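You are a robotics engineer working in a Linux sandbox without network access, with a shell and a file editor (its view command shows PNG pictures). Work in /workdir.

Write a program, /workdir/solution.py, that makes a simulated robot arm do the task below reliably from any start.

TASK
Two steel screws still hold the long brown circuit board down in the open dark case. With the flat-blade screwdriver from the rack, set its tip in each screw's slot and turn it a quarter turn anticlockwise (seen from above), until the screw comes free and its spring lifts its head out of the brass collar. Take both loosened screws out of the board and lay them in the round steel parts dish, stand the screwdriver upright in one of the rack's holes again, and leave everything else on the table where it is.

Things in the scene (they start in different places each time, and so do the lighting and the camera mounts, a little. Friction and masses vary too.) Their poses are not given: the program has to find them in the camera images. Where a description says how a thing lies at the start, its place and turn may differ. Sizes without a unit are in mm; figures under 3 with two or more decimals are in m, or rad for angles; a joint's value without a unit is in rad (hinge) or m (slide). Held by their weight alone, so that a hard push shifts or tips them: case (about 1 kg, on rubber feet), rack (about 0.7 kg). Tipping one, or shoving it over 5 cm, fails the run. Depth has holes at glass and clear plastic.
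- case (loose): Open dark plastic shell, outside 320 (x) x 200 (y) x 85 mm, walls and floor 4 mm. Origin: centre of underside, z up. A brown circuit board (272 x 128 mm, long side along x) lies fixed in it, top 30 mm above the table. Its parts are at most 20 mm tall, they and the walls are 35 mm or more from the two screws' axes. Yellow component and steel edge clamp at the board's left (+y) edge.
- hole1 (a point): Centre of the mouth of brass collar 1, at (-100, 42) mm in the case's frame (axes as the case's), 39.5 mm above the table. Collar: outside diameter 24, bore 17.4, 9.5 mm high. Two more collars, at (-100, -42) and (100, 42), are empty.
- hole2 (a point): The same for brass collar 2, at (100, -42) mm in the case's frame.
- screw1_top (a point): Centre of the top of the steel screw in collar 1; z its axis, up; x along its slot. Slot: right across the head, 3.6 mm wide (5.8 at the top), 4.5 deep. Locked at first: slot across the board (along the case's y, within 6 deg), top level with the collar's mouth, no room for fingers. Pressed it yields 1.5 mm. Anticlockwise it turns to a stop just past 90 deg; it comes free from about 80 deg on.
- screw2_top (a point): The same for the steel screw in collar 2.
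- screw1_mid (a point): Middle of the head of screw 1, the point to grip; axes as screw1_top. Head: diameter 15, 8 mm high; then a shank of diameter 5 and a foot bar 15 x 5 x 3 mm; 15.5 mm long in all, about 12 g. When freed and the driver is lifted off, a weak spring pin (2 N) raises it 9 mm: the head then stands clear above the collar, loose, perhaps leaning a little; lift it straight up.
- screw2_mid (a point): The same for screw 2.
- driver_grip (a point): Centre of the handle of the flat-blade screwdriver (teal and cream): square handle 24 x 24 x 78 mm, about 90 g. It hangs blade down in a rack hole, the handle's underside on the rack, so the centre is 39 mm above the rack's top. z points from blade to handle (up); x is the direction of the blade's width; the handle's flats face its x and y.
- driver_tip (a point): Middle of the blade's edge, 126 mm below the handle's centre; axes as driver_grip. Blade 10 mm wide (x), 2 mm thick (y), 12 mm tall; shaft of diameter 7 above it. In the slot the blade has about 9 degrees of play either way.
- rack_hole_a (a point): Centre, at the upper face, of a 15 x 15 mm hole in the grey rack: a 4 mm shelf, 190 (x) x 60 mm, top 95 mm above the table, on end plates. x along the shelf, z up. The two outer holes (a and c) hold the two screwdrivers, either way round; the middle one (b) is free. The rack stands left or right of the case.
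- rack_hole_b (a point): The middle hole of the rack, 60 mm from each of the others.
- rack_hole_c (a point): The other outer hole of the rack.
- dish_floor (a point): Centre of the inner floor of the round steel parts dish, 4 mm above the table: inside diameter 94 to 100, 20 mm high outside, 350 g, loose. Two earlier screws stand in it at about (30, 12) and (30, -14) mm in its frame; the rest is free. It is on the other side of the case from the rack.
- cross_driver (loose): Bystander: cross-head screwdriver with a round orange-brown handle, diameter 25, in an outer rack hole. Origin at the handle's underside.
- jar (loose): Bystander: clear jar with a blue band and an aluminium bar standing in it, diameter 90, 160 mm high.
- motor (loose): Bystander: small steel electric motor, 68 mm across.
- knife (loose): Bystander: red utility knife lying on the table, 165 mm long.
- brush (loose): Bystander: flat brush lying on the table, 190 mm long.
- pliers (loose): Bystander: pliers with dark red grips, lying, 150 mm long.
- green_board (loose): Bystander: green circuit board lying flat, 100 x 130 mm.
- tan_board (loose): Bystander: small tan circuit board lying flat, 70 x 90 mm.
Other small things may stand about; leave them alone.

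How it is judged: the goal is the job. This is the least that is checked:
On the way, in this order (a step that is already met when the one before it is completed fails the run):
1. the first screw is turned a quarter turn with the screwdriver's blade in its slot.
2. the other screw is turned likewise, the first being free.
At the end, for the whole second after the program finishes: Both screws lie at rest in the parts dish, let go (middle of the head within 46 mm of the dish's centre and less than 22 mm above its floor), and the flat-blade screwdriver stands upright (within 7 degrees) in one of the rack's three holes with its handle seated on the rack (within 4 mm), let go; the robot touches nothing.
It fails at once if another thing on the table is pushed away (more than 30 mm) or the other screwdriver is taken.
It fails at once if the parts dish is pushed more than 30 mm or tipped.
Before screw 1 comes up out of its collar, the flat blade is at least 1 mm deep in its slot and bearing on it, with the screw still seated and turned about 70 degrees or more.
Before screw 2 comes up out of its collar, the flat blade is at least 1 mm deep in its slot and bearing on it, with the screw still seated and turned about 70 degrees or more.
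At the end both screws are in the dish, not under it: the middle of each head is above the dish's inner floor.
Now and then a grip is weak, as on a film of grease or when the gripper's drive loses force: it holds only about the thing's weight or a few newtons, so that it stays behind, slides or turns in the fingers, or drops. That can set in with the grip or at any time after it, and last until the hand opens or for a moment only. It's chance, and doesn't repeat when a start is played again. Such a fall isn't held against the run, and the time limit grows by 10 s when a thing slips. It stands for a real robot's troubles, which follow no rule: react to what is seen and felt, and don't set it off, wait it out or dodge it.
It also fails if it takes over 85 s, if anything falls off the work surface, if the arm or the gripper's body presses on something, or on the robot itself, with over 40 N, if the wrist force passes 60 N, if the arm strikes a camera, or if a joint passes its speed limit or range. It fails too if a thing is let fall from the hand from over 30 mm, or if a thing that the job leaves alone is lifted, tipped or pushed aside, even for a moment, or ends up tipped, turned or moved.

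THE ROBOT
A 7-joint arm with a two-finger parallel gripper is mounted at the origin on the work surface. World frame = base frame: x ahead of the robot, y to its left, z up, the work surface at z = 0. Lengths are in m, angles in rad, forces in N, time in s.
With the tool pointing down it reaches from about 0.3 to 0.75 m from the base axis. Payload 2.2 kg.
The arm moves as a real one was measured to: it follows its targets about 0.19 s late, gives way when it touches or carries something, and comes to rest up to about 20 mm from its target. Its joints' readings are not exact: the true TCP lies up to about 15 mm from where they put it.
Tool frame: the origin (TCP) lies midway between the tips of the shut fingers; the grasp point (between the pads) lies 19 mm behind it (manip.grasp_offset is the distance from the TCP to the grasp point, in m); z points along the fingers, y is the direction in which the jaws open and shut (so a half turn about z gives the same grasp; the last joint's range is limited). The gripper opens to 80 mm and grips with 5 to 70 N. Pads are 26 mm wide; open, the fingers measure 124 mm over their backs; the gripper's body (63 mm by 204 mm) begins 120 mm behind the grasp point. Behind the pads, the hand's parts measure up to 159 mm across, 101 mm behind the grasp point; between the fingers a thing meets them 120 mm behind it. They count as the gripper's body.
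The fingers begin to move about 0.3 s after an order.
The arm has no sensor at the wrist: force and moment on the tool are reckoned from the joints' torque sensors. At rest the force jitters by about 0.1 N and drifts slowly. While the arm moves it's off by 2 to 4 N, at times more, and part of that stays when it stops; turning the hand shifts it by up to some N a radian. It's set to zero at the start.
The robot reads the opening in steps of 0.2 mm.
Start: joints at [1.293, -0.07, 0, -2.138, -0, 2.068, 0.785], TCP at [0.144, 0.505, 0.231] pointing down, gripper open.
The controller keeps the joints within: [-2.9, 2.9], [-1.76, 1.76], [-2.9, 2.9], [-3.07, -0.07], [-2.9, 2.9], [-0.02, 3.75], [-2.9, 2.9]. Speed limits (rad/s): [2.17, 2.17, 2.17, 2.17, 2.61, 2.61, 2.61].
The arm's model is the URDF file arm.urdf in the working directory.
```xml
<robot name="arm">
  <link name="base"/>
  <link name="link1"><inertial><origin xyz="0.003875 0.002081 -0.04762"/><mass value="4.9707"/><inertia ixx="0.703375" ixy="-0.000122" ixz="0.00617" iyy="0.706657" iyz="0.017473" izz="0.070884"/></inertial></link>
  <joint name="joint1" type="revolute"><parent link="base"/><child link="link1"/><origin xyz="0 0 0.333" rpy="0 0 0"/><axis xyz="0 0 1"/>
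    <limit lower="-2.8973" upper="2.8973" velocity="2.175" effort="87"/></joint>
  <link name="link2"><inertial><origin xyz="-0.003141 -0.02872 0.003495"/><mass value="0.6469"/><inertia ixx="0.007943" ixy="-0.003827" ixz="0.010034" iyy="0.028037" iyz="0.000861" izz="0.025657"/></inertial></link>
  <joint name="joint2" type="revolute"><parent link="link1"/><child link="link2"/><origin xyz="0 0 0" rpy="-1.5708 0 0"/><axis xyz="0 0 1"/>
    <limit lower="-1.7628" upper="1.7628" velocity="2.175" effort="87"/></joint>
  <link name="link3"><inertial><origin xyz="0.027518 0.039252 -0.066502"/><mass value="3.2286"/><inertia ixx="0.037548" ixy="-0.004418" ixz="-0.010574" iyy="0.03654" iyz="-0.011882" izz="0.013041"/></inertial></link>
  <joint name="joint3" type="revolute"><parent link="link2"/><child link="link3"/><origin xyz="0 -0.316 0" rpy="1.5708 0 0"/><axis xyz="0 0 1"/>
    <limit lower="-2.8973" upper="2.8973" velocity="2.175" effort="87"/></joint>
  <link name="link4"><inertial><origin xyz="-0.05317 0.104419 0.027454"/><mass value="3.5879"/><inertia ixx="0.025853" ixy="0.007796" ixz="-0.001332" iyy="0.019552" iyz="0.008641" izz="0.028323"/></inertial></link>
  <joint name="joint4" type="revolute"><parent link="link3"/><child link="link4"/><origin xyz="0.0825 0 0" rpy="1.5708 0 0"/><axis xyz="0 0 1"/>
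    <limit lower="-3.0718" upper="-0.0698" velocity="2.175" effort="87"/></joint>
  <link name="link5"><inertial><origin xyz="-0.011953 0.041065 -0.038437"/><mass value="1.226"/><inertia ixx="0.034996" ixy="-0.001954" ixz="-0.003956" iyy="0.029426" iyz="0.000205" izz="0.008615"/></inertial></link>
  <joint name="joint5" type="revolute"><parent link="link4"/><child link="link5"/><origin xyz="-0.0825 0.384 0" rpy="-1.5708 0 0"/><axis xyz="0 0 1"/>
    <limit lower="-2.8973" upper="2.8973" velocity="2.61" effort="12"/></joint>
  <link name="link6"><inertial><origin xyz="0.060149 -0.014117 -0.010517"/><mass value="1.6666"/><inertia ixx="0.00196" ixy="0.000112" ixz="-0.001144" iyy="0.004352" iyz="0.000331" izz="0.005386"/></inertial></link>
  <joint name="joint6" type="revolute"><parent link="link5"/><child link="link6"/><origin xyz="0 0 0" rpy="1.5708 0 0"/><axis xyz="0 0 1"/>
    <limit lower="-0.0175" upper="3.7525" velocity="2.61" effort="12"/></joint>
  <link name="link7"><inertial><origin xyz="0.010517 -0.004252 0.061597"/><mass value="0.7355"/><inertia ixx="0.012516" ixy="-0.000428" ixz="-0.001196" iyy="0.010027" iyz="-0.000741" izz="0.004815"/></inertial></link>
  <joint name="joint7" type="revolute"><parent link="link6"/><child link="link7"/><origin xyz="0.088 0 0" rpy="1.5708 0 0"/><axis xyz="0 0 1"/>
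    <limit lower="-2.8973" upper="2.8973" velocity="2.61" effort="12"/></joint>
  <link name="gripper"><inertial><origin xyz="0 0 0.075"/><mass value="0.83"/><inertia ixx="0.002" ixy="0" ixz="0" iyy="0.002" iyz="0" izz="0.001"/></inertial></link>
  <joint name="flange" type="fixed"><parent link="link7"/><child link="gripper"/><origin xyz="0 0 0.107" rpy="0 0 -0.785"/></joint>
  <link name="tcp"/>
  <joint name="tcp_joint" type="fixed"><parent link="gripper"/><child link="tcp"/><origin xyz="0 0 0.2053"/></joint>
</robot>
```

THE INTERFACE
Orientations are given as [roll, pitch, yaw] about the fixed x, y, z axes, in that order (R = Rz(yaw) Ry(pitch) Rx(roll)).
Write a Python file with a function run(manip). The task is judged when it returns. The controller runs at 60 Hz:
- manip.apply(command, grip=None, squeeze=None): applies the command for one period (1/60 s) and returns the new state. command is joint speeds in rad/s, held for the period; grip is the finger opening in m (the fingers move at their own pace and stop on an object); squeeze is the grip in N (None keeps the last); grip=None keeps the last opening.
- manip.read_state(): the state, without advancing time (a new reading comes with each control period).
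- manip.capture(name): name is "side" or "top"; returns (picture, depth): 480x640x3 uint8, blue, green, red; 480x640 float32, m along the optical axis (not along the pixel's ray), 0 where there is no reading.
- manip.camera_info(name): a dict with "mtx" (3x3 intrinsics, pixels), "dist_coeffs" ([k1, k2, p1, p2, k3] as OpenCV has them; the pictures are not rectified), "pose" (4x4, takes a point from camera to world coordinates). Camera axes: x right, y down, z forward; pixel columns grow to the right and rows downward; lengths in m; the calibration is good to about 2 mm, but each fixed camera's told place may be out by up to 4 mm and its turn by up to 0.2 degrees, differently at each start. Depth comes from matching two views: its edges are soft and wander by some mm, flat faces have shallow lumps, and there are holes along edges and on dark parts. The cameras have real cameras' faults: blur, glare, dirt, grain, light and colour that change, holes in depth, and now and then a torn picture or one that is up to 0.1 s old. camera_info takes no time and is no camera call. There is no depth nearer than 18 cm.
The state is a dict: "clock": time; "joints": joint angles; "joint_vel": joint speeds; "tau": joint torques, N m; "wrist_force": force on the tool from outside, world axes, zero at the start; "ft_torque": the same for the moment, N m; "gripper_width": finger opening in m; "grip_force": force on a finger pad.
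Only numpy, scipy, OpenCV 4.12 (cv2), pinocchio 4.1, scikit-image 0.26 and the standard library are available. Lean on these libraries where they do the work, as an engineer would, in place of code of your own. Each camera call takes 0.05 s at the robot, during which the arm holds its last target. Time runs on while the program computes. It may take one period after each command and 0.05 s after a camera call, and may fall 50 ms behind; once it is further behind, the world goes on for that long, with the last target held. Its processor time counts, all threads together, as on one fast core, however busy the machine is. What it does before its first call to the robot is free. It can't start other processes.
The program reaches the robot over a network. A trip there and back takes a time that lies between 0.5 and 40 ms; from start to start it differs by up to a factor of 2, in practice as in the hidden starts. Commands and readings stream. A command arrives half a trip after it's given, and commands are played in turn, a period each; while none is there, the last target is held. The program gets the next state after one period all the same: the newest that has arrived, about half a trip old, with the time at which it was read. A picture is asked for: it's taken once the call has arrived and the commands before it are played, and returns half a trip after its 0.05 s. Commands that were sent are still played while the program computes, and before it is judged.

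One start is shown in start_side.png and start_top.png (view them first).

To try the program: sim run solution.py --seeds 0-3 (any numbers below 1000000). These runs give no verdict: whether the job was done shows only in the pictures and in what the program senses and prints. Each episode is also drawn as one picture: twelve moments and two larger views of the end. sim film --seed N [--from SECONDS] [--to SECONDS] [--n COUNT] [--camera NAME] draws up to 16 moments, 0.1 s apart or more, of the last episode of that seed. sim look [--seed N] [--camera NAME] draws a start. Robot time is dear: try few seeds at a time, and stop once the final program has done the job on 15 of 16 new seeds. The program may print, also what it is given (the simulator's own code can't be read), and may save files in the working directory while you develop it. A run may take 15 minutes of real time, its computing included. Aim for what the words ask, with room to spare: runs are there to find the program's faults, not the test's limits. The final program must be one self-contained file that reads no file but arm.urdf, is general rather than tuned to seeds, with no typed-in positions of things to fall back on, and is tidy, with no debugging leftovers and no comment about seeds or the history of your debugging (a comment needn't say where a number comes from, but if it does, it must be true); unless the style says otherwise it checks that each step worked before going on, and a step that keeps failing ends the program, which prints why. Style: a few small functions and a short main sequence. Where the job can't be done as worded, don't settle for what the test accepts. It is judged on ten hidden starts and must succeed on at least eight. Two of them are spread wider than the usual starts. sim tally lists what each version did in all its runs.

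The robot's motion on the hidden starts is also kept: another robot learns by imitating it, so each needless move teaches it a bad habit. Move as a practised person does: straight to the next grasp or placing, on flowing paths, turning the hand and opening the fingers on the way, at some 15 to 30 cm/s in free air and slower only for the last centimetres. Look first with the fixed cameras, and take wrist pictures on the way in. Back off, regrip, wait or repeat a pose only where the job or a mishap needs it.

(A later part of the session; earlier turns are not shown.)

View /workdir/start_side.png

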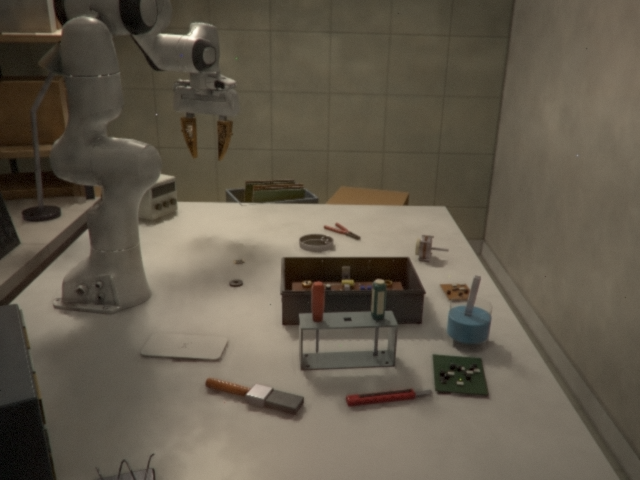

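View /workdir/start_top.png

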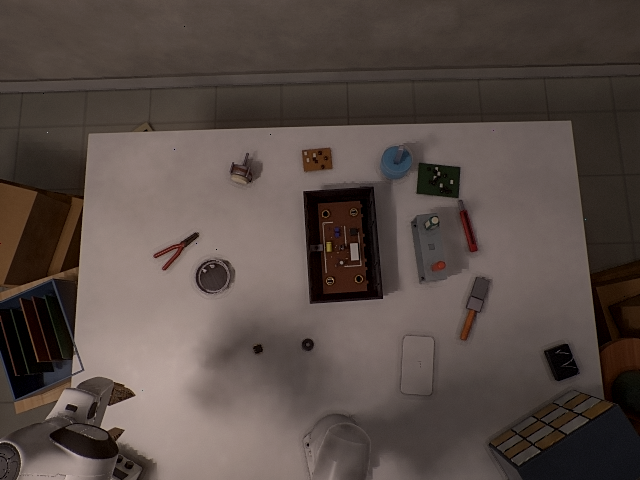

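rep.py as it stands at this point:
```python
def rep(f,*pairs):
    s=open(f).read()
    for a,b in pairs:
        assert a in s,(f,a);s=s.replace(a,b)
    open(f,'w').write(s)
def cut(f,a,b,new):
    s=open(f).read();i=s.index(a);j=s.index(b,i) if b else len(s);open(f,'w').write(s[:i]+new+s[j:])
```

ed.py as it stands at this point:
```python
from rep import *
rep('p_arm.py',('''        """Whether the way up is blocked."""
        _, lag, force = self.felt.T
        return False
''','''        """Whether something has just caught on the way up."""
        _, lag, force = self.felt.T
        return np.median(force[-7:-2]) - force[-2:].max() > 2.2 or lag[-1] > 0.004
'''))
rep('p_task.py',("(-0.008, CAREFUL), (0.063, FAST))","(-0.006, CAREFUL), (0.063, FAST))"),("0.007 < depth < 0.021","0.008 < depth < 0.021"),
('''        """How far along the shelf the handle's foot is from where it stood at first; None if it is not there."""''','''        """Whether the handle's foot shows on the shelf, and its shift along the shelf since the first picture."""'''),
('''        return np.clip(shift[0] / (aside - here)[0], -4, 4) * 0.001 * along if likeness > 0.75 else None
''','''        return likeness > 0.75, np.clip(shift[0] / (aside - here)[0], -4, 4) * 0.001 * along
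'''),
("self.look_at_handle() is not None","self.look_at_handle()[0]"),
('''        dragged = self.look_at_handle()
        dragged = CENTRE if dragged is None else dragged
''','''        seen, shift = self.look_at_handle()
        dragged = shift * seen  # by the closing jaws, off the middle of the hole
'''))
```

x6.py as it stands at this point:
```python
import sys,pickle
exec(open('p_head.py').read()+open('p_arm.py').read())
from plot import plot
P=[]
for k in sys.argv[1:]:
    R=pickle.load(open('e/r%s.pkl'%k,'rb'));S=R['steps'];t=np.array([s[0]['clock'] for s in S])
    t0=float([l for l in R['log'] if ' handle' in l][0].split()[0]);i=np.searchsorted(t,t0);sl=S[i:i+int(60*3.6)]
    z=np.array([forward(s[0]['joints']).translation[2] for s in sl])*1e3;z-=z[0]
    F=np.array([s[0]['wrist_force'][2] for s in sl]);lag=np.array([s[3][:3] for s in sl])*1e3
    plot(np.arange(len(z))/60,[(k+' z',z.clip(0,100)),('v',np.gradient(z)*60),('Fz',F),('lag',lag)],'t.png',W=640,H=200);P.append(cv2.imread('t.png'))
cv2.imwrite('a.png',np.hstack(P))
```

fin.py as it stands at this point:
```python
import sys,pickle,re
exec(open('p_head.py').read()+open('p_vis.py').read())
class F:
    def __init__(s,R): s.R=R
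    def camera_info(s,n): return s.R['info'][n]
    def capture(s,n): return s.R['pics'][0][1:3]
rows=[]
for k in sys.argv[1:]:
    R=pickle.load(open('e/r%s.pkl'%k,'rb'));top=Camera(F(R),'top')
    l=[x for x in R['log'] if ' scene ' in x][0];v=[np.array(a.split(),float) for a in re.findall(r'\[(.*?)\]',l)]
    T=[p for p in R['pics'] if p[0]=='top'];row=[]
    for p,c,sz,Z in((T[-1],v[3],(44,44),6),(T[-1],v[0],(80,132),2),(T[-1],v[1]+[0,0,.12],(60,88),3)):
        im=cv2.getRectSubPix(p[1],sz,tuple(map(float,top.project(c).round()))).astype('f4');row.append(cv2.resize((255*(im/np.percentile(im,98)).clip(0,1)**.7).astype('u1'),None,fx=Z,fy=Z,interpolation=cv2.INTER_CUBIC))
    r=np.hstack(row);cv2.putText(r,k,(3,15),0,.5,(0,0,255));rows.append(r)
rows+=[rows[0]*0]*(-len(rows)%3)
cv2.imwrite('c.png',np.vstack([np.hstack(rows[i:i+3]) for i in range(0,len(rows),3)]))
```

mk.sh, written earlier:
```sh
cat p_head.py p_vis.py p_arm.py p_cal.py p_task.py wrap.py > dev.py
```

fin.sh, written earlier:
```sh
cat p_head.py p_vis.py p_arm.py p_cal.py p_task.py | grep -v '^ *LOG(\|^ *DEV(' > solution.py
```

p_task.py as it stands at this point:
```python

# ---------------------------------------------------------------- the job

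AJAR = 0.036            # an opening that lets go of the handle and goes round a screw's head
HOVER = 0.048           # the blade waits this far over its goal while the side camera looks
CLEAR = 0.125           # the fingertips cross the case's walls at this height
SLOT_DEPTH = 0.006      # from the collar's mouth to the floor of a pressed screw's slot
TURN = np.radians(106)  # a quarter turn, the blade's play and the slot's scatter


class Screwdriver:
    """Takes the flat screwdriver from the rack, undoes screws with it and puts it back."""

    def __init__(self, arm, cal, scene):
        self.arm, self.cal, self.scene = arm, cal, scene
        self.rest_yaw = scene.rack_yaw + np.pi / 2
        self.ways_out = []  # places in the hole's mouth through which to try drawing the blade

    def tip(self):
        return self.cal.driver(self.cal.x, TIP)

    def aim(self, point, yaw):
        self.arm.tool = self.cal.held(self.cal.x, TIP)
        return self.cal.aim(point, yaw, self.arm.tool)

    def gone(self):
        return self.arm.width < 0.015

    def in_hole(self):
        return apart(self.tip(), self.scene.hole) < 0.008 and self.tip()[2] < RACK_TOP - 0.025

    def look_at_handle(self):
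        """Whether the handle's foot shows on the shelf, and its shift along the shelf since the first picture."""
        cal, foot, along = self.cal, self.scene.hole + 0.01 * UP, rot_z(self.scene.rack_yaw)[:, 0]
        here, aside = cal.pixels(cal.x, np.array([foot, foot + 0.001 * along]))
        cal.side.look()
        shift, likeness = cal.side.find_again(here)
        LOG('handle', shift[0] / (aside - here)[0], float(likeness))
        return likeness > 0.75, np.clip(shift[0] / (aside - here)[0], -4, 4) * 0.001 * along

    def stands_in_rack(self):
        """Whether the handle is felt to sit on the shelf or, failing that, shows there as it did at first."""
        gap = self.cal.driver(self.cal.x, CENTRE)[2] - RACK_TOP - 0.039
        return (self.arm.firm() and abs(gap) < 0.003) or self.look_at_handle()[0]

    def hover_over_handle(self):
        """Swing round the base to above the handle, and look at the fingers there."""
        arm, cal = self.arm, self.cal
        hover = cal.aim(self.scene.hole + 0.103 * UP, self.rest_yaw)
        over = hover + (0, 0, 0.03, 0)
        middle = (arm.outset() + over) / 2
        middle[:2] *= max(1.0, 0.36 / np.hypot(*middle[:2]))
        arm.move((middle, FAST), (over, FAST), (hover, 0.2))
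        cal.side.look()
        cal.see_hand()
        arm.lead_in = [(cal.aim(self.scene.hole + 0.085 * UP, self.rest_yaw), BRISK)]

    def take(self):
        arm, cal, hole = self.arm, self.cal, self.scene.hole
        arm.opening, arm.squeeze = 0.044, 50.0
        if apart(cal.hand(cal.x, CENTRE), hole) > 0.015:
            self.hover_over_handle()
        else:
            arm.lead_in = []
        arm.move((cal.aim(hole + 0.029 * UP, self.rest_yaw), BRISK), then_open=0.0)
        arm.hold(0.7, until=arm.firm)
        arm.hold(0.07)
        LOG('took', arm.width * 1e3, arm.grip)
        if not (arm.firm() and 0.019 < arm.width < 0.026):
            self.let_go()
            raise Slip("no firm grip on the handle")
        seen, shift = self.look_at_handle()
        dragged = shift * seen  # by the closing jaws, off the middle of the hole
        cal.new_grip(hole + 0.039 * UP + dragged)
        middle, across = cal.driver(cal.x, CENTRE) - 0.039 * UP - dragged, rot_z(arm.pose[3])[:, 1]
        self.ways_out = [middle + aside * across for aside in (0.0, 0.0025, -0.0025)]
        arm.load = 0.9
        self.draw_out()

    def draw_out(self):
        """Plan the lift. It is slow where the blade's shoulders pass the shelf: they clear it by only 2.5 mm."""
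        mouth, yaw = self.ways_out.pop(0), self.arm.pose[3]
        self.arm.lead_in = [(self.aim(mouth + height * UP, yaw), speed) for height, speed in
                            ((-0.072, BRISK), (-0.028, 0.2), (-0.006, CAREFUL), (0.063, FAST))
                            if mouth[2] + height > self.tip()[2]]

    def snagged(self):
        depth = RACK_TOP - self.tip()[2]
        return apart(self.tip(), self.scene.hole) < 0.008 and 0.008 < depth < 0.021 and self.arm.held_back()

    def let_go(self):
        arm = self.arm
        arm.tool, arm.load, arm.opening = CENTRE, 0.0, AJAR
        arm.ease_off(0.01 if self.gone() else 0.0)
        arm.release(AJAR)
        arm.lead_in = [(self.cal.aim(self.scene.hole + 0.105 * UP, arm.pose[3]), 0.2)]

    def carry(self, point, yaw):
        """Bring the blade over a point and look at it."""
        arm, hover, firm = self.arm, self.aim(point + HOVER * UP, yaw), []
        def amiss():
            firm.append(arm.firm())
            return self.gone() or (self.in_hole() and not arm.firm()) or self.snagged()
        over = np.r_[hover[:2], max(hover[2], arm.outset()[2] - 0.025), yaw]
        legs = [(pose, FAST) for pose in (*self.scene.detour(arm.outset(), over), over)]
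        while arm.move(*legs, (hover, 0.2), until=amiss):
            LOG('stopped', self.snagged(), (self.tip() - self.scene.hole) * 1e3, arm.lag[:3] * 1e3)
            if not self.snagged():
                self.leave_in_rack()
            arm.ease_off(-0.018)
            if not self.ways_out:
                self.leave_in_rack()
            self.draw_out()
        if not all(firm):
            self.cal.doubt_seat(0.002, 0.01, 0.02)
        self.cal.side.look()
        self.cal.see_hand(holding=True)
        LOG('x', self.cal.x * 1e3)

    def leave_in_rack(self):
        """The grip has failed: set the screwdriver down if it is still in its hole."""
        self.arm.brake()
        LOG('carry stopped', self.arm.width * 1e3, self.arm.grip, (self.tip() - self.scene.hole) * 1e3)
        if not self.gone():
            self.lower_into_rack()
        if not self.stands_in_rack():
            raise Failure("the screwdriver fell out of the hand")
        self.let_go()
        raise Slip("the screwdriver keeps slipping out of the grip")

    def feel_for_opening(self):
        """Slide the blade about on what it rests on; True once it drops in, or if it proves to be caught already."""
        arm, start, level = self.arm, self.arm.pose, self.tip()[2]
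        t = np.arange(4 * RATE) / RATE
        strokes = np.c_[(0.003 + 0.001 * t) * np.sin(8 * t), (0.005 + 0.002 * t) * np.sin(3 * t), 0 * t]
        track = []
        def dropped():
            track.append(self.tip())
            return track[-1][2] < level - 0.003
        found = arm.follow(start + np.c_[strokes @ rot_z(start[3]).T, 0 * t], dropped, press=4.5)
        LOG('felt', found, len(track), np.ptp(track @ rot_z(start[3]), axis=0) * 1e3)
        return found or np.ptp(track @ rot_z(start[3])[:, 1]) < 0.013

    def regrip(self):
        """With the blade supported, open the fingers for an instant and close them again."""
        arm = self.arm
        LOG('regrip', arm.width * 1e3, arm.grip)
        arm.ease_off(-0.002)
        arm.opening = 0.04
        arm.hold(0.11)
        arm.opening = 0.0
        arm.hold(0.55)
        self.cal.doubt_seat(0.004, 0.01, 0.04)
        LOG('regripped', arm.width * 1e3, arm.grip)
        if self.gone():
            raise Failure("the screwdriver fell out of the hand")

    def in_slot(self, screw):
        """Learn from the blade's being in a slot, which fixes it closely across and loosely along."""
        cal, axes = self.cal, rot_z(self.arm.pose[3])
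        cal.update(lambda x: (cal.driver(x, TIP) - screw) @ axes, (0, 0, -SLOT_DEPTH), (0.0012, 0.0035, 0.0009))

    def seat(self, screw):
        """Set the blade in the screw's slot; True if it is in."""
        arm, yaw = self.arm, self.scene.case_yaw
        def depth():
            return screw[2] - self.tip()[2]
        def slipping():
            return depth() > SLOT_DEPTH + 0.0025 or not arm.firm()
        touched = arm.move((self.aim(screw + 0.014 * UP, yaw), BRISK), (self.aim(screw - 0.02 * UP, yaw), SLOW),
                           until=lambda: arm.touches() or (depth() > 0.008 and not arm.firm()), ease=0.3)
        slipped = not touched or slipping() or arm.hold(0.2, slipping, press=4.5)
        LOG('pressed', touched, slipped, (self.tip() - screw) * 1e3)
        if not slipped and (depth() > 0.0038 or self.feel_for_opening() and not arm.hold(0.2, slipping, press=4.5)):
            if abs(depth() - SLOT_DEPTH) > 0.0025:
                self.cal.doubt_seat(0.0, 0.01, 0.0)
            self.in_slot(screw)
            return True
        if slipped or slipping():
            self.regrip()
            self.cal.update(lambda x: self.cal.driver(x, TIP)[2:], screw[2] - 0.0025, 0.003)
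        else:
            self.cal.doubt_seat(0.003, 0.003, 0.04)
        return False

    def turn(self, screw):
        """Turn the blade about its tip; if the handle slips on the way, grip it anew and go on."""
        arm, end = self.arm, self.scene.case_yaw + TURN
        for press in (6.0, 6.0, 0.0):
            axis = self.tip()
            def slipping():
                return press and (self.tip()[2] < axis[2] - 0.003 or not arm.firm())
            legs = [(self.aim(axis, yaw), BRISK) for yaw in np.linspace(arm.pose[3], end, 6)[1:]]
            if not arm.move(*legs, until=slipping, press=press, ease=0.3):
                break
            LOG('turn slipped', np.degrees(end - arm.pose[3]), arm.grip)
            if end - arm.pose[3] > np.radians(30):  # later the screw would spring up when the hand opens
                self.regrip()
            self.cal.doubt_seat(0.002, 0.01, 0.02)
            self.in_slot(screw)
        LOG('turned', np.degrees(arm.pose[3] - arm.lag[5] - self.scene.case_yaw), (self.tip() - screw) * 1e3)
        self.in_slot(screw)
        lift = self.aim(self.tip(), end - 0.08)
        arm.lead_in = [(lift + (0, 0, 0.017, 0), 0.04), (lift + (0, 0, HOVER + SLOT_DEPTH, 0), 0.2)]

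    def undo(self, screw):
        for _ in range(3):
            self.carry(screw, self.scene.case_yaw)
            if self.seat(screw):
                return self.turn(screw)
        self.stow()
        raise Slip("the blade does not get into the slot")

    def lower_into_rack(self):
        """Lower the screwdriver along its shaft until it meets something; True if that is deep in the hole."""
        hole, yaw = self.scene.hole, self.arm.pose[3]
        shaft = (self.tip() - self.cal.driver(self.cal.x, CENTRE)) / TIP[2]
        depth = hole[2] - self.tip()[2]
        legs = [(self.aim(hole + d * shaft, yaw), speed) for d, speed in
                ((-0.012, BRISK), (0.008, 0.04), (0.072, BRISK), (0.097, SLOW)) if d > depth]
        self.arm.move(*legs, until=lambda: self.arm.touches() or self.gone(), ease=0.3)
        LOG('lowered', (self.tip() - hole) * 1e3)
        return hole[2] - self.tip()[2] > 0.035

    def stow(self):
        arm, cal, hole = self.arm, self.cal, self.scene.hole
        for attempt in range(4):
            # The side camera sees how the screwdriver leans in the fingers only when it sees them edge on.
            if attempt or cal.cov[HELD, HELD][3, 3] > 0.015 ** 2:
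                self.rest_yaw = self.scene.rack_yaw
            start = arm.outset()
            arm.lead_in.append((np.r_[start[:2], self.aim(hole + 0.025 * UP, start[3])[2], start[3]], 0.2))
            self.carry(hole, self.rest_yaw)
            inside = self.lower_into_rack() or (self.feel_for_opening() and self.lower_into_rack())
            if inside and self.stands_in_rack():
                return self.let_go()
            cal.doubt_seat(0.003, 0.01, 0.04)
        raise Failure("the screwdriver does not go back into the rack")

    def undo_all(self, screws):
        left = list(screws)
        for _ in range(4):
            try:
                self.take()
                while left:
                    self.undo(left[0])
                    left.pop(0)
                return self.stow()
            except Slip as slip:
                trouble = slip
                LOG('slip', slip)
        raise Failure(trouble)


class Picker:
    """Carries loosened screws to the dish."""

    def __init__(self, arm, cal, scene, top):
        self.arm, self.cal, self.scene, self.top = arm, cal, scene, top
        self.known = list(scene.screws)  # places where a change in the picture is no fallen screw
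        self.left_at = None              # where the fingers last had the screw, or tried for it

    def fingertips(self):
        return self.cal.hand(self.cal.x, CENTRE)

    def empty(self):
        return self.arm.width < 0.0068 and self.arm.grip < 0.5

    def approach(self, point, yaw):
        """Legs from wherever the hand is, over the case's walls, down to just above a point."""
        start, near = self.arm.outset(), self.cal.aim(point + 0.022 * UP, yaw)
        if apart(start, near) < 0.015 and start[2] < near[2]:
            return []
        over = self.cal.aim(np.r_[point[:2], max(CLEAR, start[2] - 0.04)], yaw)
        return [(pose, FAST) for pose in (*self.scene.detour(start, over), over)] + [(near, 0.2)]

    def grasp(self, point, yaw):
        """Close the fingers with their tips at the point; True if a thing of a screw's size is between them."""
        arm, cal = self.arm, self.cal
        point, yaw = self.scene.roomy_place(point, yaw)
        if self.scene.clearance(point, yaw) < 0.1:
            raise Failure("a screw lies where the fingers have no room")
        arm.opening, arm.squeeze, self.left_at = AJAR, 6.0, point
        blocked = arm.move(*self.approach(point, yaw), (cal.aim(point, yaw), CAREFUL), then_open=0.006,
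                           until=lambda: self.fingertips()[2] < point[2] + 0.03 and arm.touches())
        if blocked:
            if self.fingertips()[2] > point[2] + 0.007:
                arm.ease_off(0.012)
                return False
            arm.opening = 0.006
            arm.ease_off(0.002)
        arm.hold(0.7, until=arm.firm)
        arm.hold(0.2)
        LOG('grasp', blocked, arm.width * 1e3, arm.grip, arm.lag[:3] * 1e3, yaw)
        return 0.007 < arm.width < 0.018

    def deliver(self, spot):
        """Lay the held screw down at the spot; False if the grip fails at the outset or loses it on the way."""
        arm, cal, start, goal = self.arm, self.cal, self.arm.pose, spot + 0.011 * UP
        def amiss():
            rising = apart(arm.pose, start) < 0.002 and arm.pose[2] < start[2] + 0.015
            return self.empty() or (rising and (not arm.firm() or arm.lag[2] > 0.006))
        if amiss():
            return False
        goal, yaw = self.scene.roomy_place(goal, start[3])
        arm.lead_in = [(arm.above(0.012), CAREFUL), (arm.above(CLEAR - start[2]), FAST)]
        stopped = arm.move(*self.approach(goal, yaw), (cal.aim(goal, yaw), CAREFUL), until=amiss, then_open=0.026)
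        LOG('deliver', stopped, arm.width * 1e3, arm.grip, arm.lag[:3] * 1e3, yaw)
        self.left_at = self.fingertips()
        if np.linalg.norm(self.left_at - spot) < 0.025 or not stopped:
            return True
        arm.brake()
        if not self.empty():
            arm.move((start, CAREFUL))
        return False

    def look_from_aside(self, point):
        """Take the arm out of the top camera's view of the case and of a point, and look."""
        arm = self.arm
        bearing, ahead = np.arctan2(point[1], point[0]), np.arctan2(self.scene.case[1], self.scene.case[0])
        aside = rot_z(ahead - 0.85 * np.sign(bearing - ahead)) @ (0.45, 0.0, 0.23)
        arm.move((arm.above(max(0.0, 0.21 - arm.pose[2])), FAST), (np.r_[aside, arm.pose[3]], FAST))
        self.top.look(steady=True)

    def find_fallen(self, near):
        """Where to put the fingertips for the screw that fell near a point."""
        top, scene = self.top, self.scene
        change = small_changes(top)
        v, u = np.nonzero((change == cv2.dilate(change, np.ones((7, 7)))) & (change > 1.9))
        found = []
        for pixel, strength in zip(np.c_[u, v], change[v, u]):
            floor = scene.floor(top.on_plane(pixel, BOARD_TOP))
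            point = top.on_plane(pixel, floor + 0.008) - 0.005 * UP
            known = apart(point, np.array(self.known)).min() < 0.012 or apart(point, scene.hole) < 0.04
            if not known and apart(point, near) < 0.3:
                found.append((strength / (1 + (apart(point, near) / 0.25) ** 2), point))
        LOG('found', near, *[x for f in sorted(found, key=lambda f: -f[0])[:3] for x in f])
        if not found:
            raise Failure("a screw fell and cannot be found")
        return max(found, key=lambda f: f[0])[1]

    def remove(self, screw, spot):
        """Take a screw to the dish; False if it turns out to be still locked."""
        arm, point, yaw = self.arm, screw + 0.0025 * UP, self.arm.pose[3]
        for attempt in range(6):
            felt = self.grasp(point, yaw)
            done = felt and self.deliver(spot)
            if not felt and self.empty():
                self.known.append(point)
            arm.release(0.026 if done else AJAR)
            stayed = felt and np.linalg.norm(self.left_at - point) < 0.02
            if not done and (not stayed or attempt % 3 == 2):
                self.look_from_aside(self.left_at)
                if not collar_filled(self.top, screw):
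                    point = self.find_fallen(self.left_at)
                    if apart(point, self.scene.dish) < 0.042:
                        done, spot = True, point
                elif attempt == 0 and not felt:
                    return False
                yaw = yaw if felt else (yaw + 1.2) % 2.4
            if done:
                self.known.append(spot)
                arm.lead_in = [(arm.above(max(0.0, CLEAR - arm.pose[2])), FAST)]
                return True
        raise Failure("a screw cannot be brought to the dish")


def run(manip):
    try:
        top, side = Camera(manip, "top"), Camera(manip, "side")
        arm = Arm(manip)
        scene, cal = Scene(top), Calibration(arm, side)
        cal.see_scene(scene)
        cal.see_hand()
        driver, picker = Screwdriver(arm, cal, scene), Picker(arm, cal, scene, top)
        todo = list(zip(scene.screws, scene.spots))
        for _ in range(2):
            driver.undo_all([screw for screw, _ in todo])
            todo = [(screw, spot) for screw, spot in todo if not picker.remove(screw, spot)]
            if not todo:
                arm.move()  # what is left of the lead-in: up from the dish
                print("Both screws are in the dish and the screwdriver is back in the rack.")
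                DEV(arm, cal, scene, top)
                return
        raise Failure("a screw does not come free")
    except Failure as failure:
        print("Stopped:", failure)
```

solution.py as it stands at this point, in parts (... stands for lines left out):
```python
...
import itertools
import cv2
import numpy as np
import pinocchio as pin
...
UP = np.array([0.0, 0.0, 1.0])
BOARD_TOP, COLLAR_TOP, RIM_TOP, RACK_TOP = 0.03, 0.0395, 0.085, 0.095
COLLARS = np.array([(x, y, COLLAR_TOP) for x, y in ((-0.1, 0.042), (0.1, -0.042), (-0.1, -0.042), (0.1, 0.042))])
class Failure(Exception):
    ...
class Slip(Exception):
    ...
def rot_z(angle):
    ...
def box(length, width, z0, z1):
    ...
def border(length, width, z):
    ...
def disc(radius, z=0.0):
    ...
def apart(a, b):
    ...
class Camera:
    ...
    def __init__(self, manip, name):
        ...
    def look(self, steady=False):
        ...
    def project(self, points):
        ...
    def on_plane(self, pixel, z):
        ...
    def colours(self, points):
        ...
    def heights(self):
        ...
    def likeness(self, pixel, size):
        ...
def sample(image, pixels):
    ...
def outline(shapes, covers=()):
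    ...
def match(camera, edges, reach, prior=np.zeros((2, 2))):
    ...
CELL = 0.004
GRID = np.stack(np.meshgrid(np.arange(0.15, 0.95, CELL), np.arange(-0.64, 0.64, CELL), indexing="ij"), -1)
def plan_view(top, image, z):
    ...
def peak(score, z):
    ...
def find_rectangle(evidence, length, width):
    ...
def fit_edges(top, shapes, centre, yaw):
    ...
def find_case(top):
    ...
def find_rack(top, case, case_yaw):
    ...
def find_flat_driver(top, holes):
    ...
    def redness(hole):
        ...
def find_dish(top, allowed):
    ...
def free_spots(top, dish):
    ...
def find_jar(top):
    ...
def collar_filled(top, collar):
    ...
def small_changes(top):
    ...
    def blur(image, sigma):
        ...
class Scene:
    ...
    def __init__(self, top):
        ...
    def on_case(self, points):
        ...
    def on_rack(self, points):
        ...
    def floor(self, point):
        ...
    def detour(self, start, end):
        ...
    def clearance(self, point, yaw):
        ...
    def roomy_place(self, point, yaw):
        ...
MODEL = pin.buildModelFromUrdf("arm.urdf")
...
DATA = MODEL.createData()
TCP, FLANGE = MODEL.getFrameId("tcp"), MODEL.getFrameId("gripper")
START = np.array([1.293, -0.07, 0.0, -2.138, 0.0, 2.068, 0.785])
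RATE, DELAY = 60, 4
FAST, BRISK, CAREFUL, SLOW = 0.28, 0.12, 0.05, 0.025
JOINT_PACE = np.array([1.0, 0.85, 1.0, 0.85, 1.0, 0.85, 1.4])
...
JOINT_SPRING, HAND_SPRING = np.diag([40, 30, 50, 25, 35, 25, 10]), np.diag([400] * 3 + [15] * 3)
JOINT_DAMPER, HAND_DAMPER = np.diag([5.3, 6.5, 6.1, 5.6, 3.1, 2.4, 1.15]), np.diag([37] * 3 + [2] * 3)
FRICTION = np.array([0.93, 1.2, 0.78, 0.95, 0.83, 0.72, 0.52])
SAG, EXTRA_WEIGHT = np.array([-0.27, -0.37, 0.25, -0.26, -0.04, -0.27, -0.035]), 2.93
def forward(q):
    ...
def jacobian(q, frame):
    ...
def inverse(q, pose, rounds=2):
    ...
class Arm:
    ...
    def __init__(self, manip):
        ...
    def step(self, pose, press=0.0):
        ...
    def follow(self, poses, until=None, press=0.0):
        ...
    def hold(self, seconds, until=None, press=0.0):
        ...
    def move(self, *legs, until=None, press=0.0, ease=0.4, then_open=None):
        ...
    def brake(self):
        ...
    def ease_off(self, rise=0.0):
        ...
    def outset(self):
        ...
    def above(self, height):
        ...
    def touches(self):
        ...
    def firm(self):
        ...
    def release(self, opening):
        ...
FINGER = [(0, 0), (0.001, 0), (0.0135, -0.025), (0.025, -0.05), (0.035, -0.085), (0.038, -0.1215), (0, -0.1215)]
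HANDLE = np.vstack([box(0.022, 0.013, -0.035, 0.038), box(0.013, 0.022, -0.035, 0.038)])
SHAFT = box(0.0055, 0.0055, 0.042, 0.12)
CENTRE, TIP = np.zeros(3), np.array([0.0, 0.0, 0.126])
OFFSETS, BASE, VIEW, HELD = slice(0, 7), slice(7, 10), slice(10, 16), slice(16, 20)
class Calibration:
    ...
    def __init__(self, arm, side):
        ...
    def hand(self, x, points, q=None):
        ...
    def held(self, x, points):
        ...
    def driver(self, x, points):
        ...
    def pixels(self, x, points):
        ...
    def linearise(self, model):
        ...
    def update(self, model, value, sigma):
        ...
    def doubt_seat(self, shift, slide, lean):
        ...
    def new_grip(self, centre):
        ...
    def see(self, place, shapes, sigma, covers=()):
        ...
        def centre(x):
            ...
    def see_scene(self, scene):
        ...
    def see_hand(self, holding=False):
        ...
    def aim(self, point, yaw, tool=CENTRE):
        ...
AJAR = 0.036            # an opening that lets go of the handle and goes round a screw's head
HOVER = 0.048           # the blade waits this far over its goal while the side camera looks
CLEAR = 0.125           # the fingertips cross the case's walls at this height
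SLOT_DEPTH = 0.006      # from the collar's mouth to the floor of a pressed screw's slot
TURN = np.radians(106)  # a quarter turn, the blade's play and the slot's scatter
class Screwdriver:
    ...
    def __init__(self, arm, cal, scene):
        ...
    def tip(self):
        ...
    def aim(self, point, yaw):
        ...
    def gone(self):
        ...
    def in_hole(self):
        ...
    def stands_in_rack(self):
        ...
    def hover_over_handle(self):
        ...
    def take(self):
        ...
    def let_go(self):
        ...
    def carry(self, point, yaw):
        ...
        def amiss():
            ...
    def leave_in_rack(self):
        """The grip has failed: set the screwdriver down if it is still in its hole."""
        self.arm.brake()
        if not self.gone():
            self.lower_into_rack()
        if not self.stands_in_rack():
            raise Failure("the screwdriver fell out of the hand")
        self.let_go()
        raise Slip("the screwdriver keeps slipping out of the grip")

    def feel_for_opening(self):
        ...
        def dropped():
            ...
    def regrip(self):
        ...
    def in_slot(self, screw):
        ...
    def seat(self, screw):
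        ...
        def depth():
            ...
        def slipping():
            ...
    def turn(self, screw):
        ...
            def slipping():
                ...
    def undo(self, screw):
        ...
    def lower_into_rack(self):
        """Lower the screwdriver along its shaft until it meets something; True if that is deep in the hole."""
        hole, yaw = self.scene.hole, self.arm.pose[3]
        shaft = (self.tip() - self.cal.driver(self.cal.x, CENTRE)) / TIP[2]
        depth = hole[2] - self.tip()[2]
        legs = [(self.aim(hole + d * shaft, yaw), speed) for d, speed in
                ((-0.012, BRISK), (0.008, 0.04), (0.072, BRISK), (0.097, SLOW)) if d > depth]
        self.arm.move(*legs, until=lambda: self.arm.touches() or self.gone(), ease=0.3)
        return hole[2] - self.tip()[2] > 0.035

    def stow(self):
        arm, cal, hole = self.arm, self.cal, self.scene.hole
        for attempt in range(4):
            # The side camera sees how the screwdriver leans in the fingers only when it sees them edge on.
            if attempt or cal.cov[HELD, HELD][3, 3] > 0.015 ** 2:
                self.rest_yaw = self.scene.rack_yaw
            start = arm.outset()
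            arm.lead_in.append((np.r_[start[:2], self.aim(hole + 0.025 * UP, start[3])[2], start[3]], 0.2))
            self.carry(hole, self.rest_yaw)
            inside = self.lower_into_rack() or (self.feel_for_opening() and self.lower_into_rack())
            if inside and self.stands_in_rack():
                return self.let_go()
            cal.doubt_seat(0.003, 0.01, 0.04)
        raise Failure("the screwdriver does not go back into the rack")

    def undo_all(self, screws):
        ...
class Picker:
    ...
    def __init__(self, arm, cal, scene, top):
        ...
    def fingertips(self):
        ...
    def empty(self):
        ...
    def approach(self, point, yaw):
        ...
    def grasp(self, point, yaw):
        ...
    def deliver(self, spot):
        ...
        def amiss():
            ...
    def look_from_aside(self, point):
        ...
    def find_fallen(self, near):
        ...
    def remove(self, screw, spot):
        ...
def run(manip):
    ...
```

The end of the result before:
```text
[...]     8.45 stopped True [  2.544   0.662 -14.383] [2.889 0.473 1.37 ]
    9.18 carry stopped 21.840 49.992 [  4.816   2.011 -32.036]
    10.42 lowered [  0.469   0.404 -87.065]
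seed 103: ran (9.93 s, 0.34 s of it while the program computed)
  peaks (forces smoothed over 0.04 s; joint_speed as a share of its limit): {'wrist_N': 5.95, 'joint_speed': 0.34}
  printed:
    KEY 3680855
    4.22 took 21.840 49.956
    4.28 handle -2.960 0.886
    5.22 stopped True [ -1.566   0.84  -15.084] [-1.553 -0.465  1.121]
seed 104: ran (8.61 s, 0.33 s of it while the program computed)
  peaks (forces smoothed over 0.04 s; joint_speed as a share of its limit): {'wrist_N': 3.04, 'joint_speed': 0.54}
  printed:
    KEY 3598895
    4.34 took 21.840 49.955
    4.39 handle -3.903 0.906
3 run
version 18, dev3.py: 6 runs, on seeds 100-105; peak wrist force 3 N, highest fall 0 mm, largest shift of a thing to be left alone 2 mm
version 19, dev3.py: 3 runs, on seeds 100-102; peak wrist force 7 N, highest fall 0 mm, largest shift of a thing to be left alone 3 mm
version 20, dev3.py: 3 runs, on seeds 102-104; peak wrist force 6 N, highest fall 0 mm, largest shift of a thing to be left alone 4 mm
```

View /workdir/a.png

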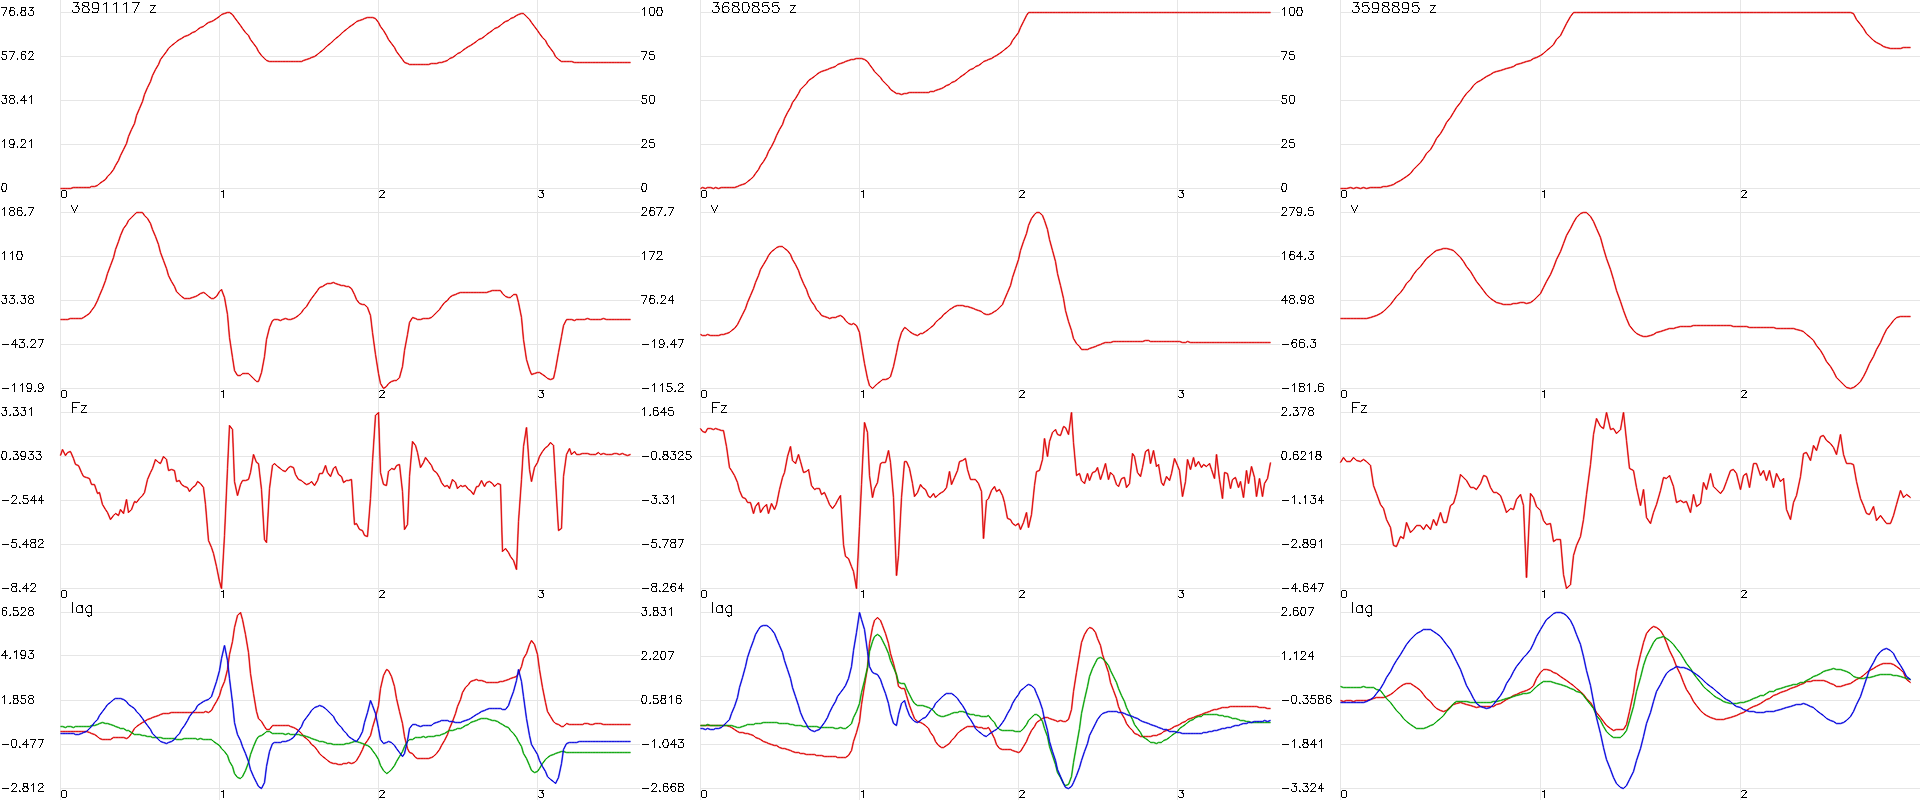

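```bash
cd /workdir && cat > ed.py <<'E'
from rep import *
rep('p_task.py',("(0.0, 0.0025, -0.0025)","(0.0, 0.0035, -0.0035)"),
('raise Slip("the screwdriver keeps slipping out of the grip")','raise Slip("the screwdriver keeps slipping or catching on its way out of the rack")'),
('"""The grip has failed: set the screwdriver down if it is still in its hole."""','"""The lift has failed: set the screwdriver down if it is still in its hole."""'))
E
python ed.py && sh mk.sh && sim run dev.py --seeds 102-104 2>&1 | grep -v "^$\|drawn";  python x6.py 3891117 3680855 3598895; python fin.py 3891117 3680855 3598895; sim tally | tail -1
```

View /workdir/a.png

View /workdir/c.png

```text
seed 102: ran (40.23 s, 0.42 s of it while the program computed)
  peaks (forces smoothed over 0.04 s; joint_speed as a share of its limit): {'wrist_N': 9.48, 'joint_speed': 0.61}
  printed:
    Both screws are in the dish and the screwdriver is back in the rack.
    KEY 3891117
    5.58 took 21.840 49.993
    5.64 handle 1.368 0.986
    10.91 pressed True False [ 0.759  0.707 -6.215]
    12.54 turned 105.896 [-0.569 -0.653 -6.33 ]
    16.36 pressed True False [ 0.343 -0.266 -5.934]
    17.99 turned 105.915 [-2.292 -1.084 -6.097]
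    22.54 lowered [  0.503  -0.269 -87.025]
    26.54 grasp False 11.076 6.686 [-0.037  0.185  0.401] 1.768
    29.48 deliver False 11.544 4.686 [-0.069  0.035  0.339] 1.768
    32.66 grasp False 11.076 6.854 [ 0.522 -0.442  0.48 ] 1.768
    35.54 deliver False 11.544 4.784 [-0.113  0.396  0.441] 1.768
    36.54 DONE
seed 103: ran (9.59 s, 0.33 s of it while the program computed)
  peaks (forces smoothed over 0.04 s; joint_speed as a share of its limit): {'wrist_N': 2.51, 'joint_speed': 0.26}
  printed:
    Stopped: the screwdriver fell out of the hand
    KEY 3680855
    4.22 took 21.840 49.957
    4.28 handle -2.961 0.888
    4.34 stopped False [ -2.413   0.378 -86.995] [-0.247 -0.353 -0.467]
    4.34 WEAK 27.115
    4.74 carry stopped 22.620 22.386 [ -2.428   0.389 -86.998]
    5.53 lowered [  0.229   0.29  -93.962]
    5.58 handle -0.370 0.813
    6.03 slip the screwdriver keeps slipping or catching on its way out of the rack
    6.88 took 21.684 49.988
    6.92 handle -0.370 0.899
    7.01 stopped False [ -0.13    0.022 -86.988] [-0.258  0.682  0.924]
    7.01 WEAK 20.824
    7.41 carry stopped 23.868 2.284 [  0.193   0.231 -85.012]
    8.24 lowered [ -0.181   0.003 -96.307]
    8.29 handle 0.000 0.698
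seed 104: ran (38.03 s, 0.41 s of it while the program computed)
  peaks (forces smoothed over 0.04 s; joint_speed as a share of its limit): {'wrist_N': 9.34, 'joint_speed': 0.65}
  printed:
    Both screws are in the dish and the screwdriver is back in the rack.
    KEY 3598895
    4.35 took 21.840 49.955
    4.40 handle -3.903 0.907
    9.00 pressed True False [ 1.402  0.159 -7.463]
    10.63 turned 105.930 [-1.414 -0.415 -7.289]
    14.43 pressed True False [ 0.618  0.342 -5.203]
    16.07 turned 105.918 [-1.419 -0.992 -5.632]
    20.80 lowered [  0.404   0.027 -86.879]
    24.17 grasp False 11.856 6.000 [-0.43  -0.405 -0.482] 1.569
    27.50 deliver False 12.168 3.688 [0.055 0.216 0.34 ] 0.727
    30.40 WEAK 2.604
    30.55 grasp False 12.168 6.232 [-1.439  0.353 -1.151] 0.727
    33.28 deliver False 12.636 3.192 [ 0.184 -0.133  0.549] 0.203
    34.28 DONE
3 run
version 21, dev.py: 3 runs, on seeds 102-104; peak wrist force 10 N, highest fall 0 mm, largest shift of a thing to be left alone 0 mm
```

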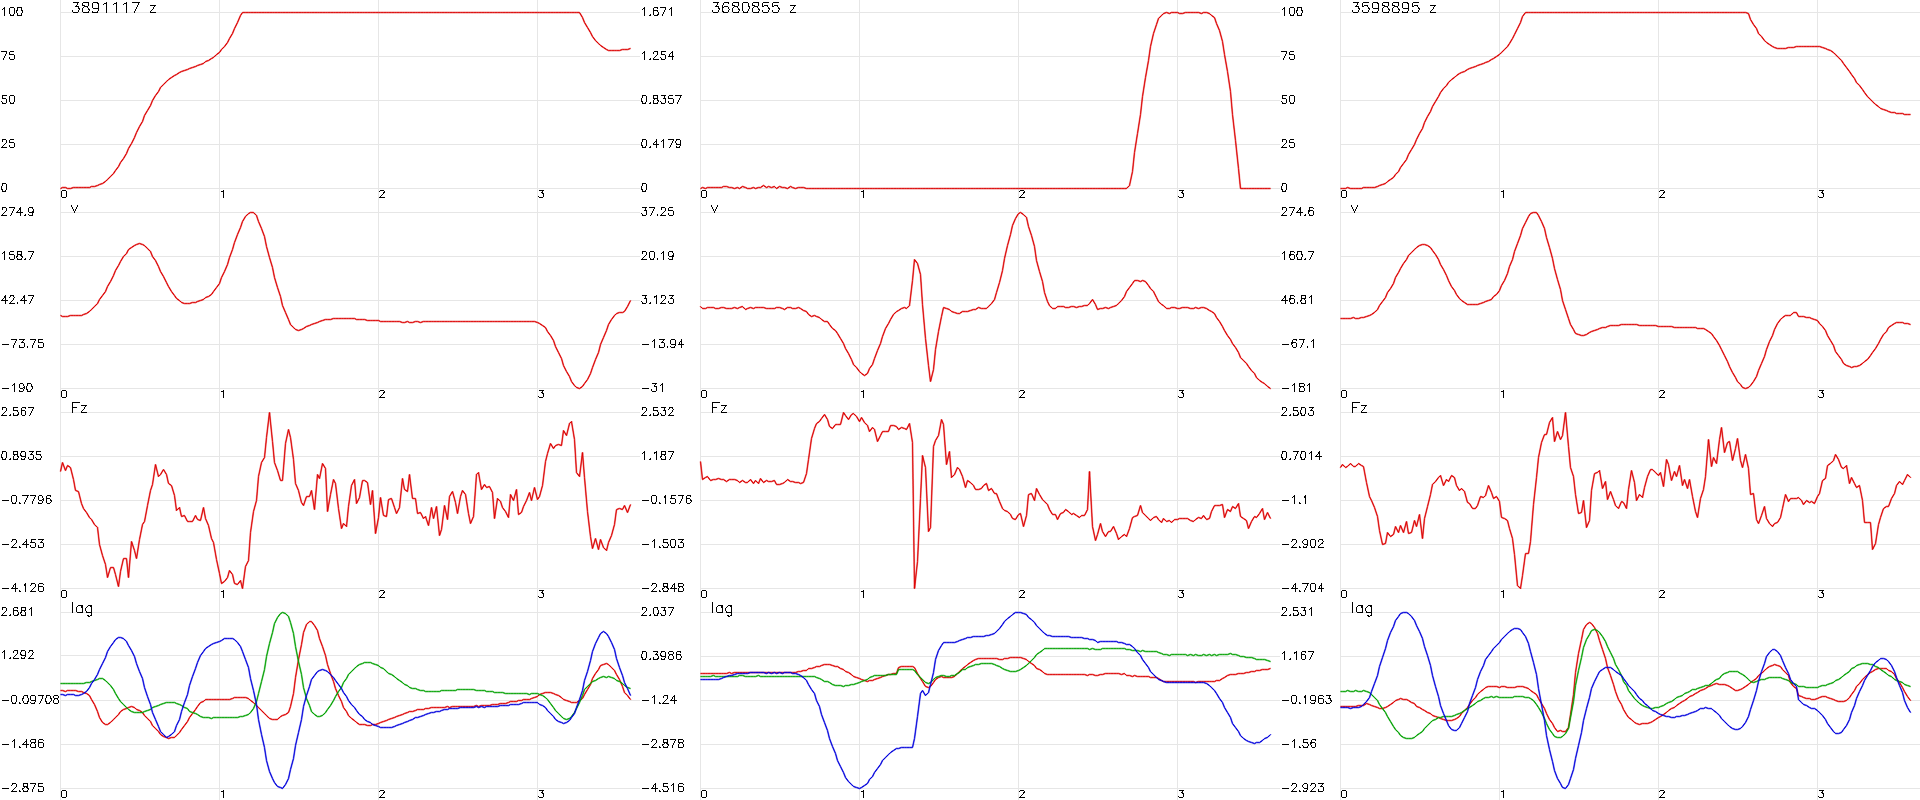

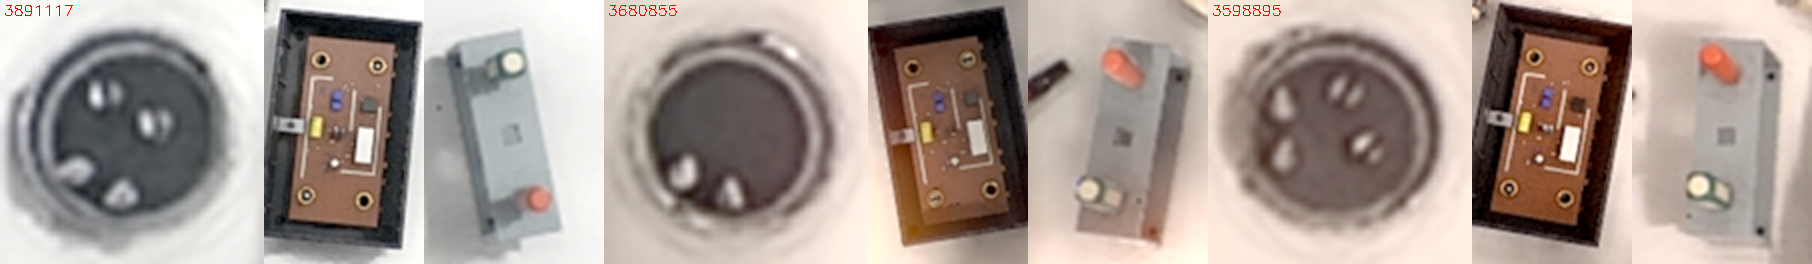

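```bash
cd /workdir && cat > ed.py <<'E'
from rep import *
rep('p_task.py',("return (self.arm.firm() and abs(gap) < 0.003) or self.look_at_handle()[0]","return (self.arm.width > 0.019 and abs(gap) < 0.003) or self.look_at_handle()[0]"),
('''            self.lower_into_rack()
        if not self.stands_in_rack():
''','''            self.lower_into_rack()
        elif not self.stands_in_rack():
'''),
('''        self.arm.move(*legs, until=lambda: self.arm.touches() or self.gone(), ease=0.3)
''','''        def down():
            unfelt = not self.arm.firm() and hole[2] - self.tip()[2] > 0.0865  # a weak grip would slide on
            return self.arm.touches() or self.gone() or unfelt
        self.arm.move(*legs, until=down, ease=0.3)
'''))
E
python ed.py && sh mk.sh && sh fin.sh && cat inj2.py; sed -n '/def leave_in_rack/,/def feel_for/p;/def lower_into_rack/,/def undo_all/p' solution.py
```

```text
_I = dict(on=None, done=False)
_MODE = {3555807: 'lift', 3718268: 'bigslide', 3687505: 'turn', 3834931: 'miss', 3888975: 'stow', 3879731: 'behind', 3477415: 'rackmiss', 3647931: 'late'}
def _mode(): return _MODE[int(_R['m'].camera_info('top')['pose'][0, 3] * 1e7)]
def _t(w, n=0):
    L = [float(l.split()[0]) for l in _R['log'] if l.split()[1] == w]
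    return L[n] if len(L) > n else 1e9
def INJECT(st, g):
    t, m = st['clock'], _mode()
    if m in ('miss', 'rackmiss') or _I['done']: return g
    t0, w, dur = dict(lift=(_t('took') - .0, .024, 99), behind=(_t('took') + .1, .026, .5), bigslide=(_t('took') + 1.3, .0262, .065), turn=(_t('pressed') + .2, .0239, 99), late=(_t('pressed', 1) + .8, .0239, 99), stow=(_t('turned', 1) + 1, .0239, 99))[m]
    if t < t0: return g
    if g > .03 or t > t0 + dur: _I['done'] = True; return g
    return w
_sh = Calibration.see_hand
def _see(s, holding=False):
    _sh(s, holding); _I['n'] = _I.get('n', 0) + holding
    if holding and _mode() == 'miss' and _I['n'] <= 2: s.x[BASE] += (.003, .007, 0) if _I['n'] == 1 else (-.004, -.006, 0)
    if holding and _mode() == 'rackmiss' and _I['n'] == 3: s.x[BASE] += (.006, .003, 0)
Calibration.see_hand = _see
_rm = Picker.remove
def _stop(s, a, b):
    s.arm.move(); s.look_from_aside(s.scene.rack); raise Failure('test over')
Picker.remove = _stop
    def leave_in_rack(self):
        """The lift has failed: set the screwdriver down if it is still in its hole."""
        self.arm.brake()
        if not self.gone():
            self.lower_into_rack()
        elif not self.stands_in_rack():
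            raise Failure("the screwdriver fell out of the hand")
        self.let_go()
        raise Slip("the screwdriver keeps slipping or catching on its way out of the rack")

    def feel_for_opening(self):
    def lower_into_rack(self):
        """Lower the screwdriver along its shaft until it meets something; True if that is deep in the hole."""
        hole, yaw = self.scene.hole, self.arm.pose[3]
        shaft = (self.tip() - self.cal.driver(self.cal.x, CENTRE)) / TIP[2]
        depth = hole[2] - self.tip()[2]
        legs = [(self.aim(hole + d * shaft, yaw), speed) for d, speed in
                ((-0.012, BRISK), (0.008, 0.04), (0.072, BRISK), (0.097, SLOW)) if d > depth]
        def down():
            unfelt = not self.arm.firm() and hole[2] - self.tip()[2] > 0.0865  # a weak grip would slide on
            return self.arm.touches() or self.gone() or unfelt
        self.arm.move(*legs, until=down, ease=0.3)
        return hole[2] - self.tip()[2] > 0.035

    def stow(self):
        arm, cal, hole = self.arm, self.cal, self.scene.hole
        for attempt in range(4):
            # The side camera sees how the screwdriver leans in the fingers only when it sees them edge on.
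            if attempt or cal.cov[HELD, HELD][3, 3] > 0.015 ** 2:
                self.rest_yaw = self.scene.rack_yaw
            start = arm.outset()
            arm.lead_in.append((np.r_[start[:2], self.aim(hole + 0.025 * UP, start[3])[2], start[3]], 0.2))
            self.carry(hole, self.rest_yaw)
            inside = self.lower_into_rack() or (self.feel_for_opening() and self.lower_into_rack())
            if inside and self.stands_in_rack():
                return self.let_go()
            cal.doubt_seat(0.003, 0.01, 0.04)
        raise Failure("the screwdriver does not go back into the rack")

    def undo_all(self, screws):
```

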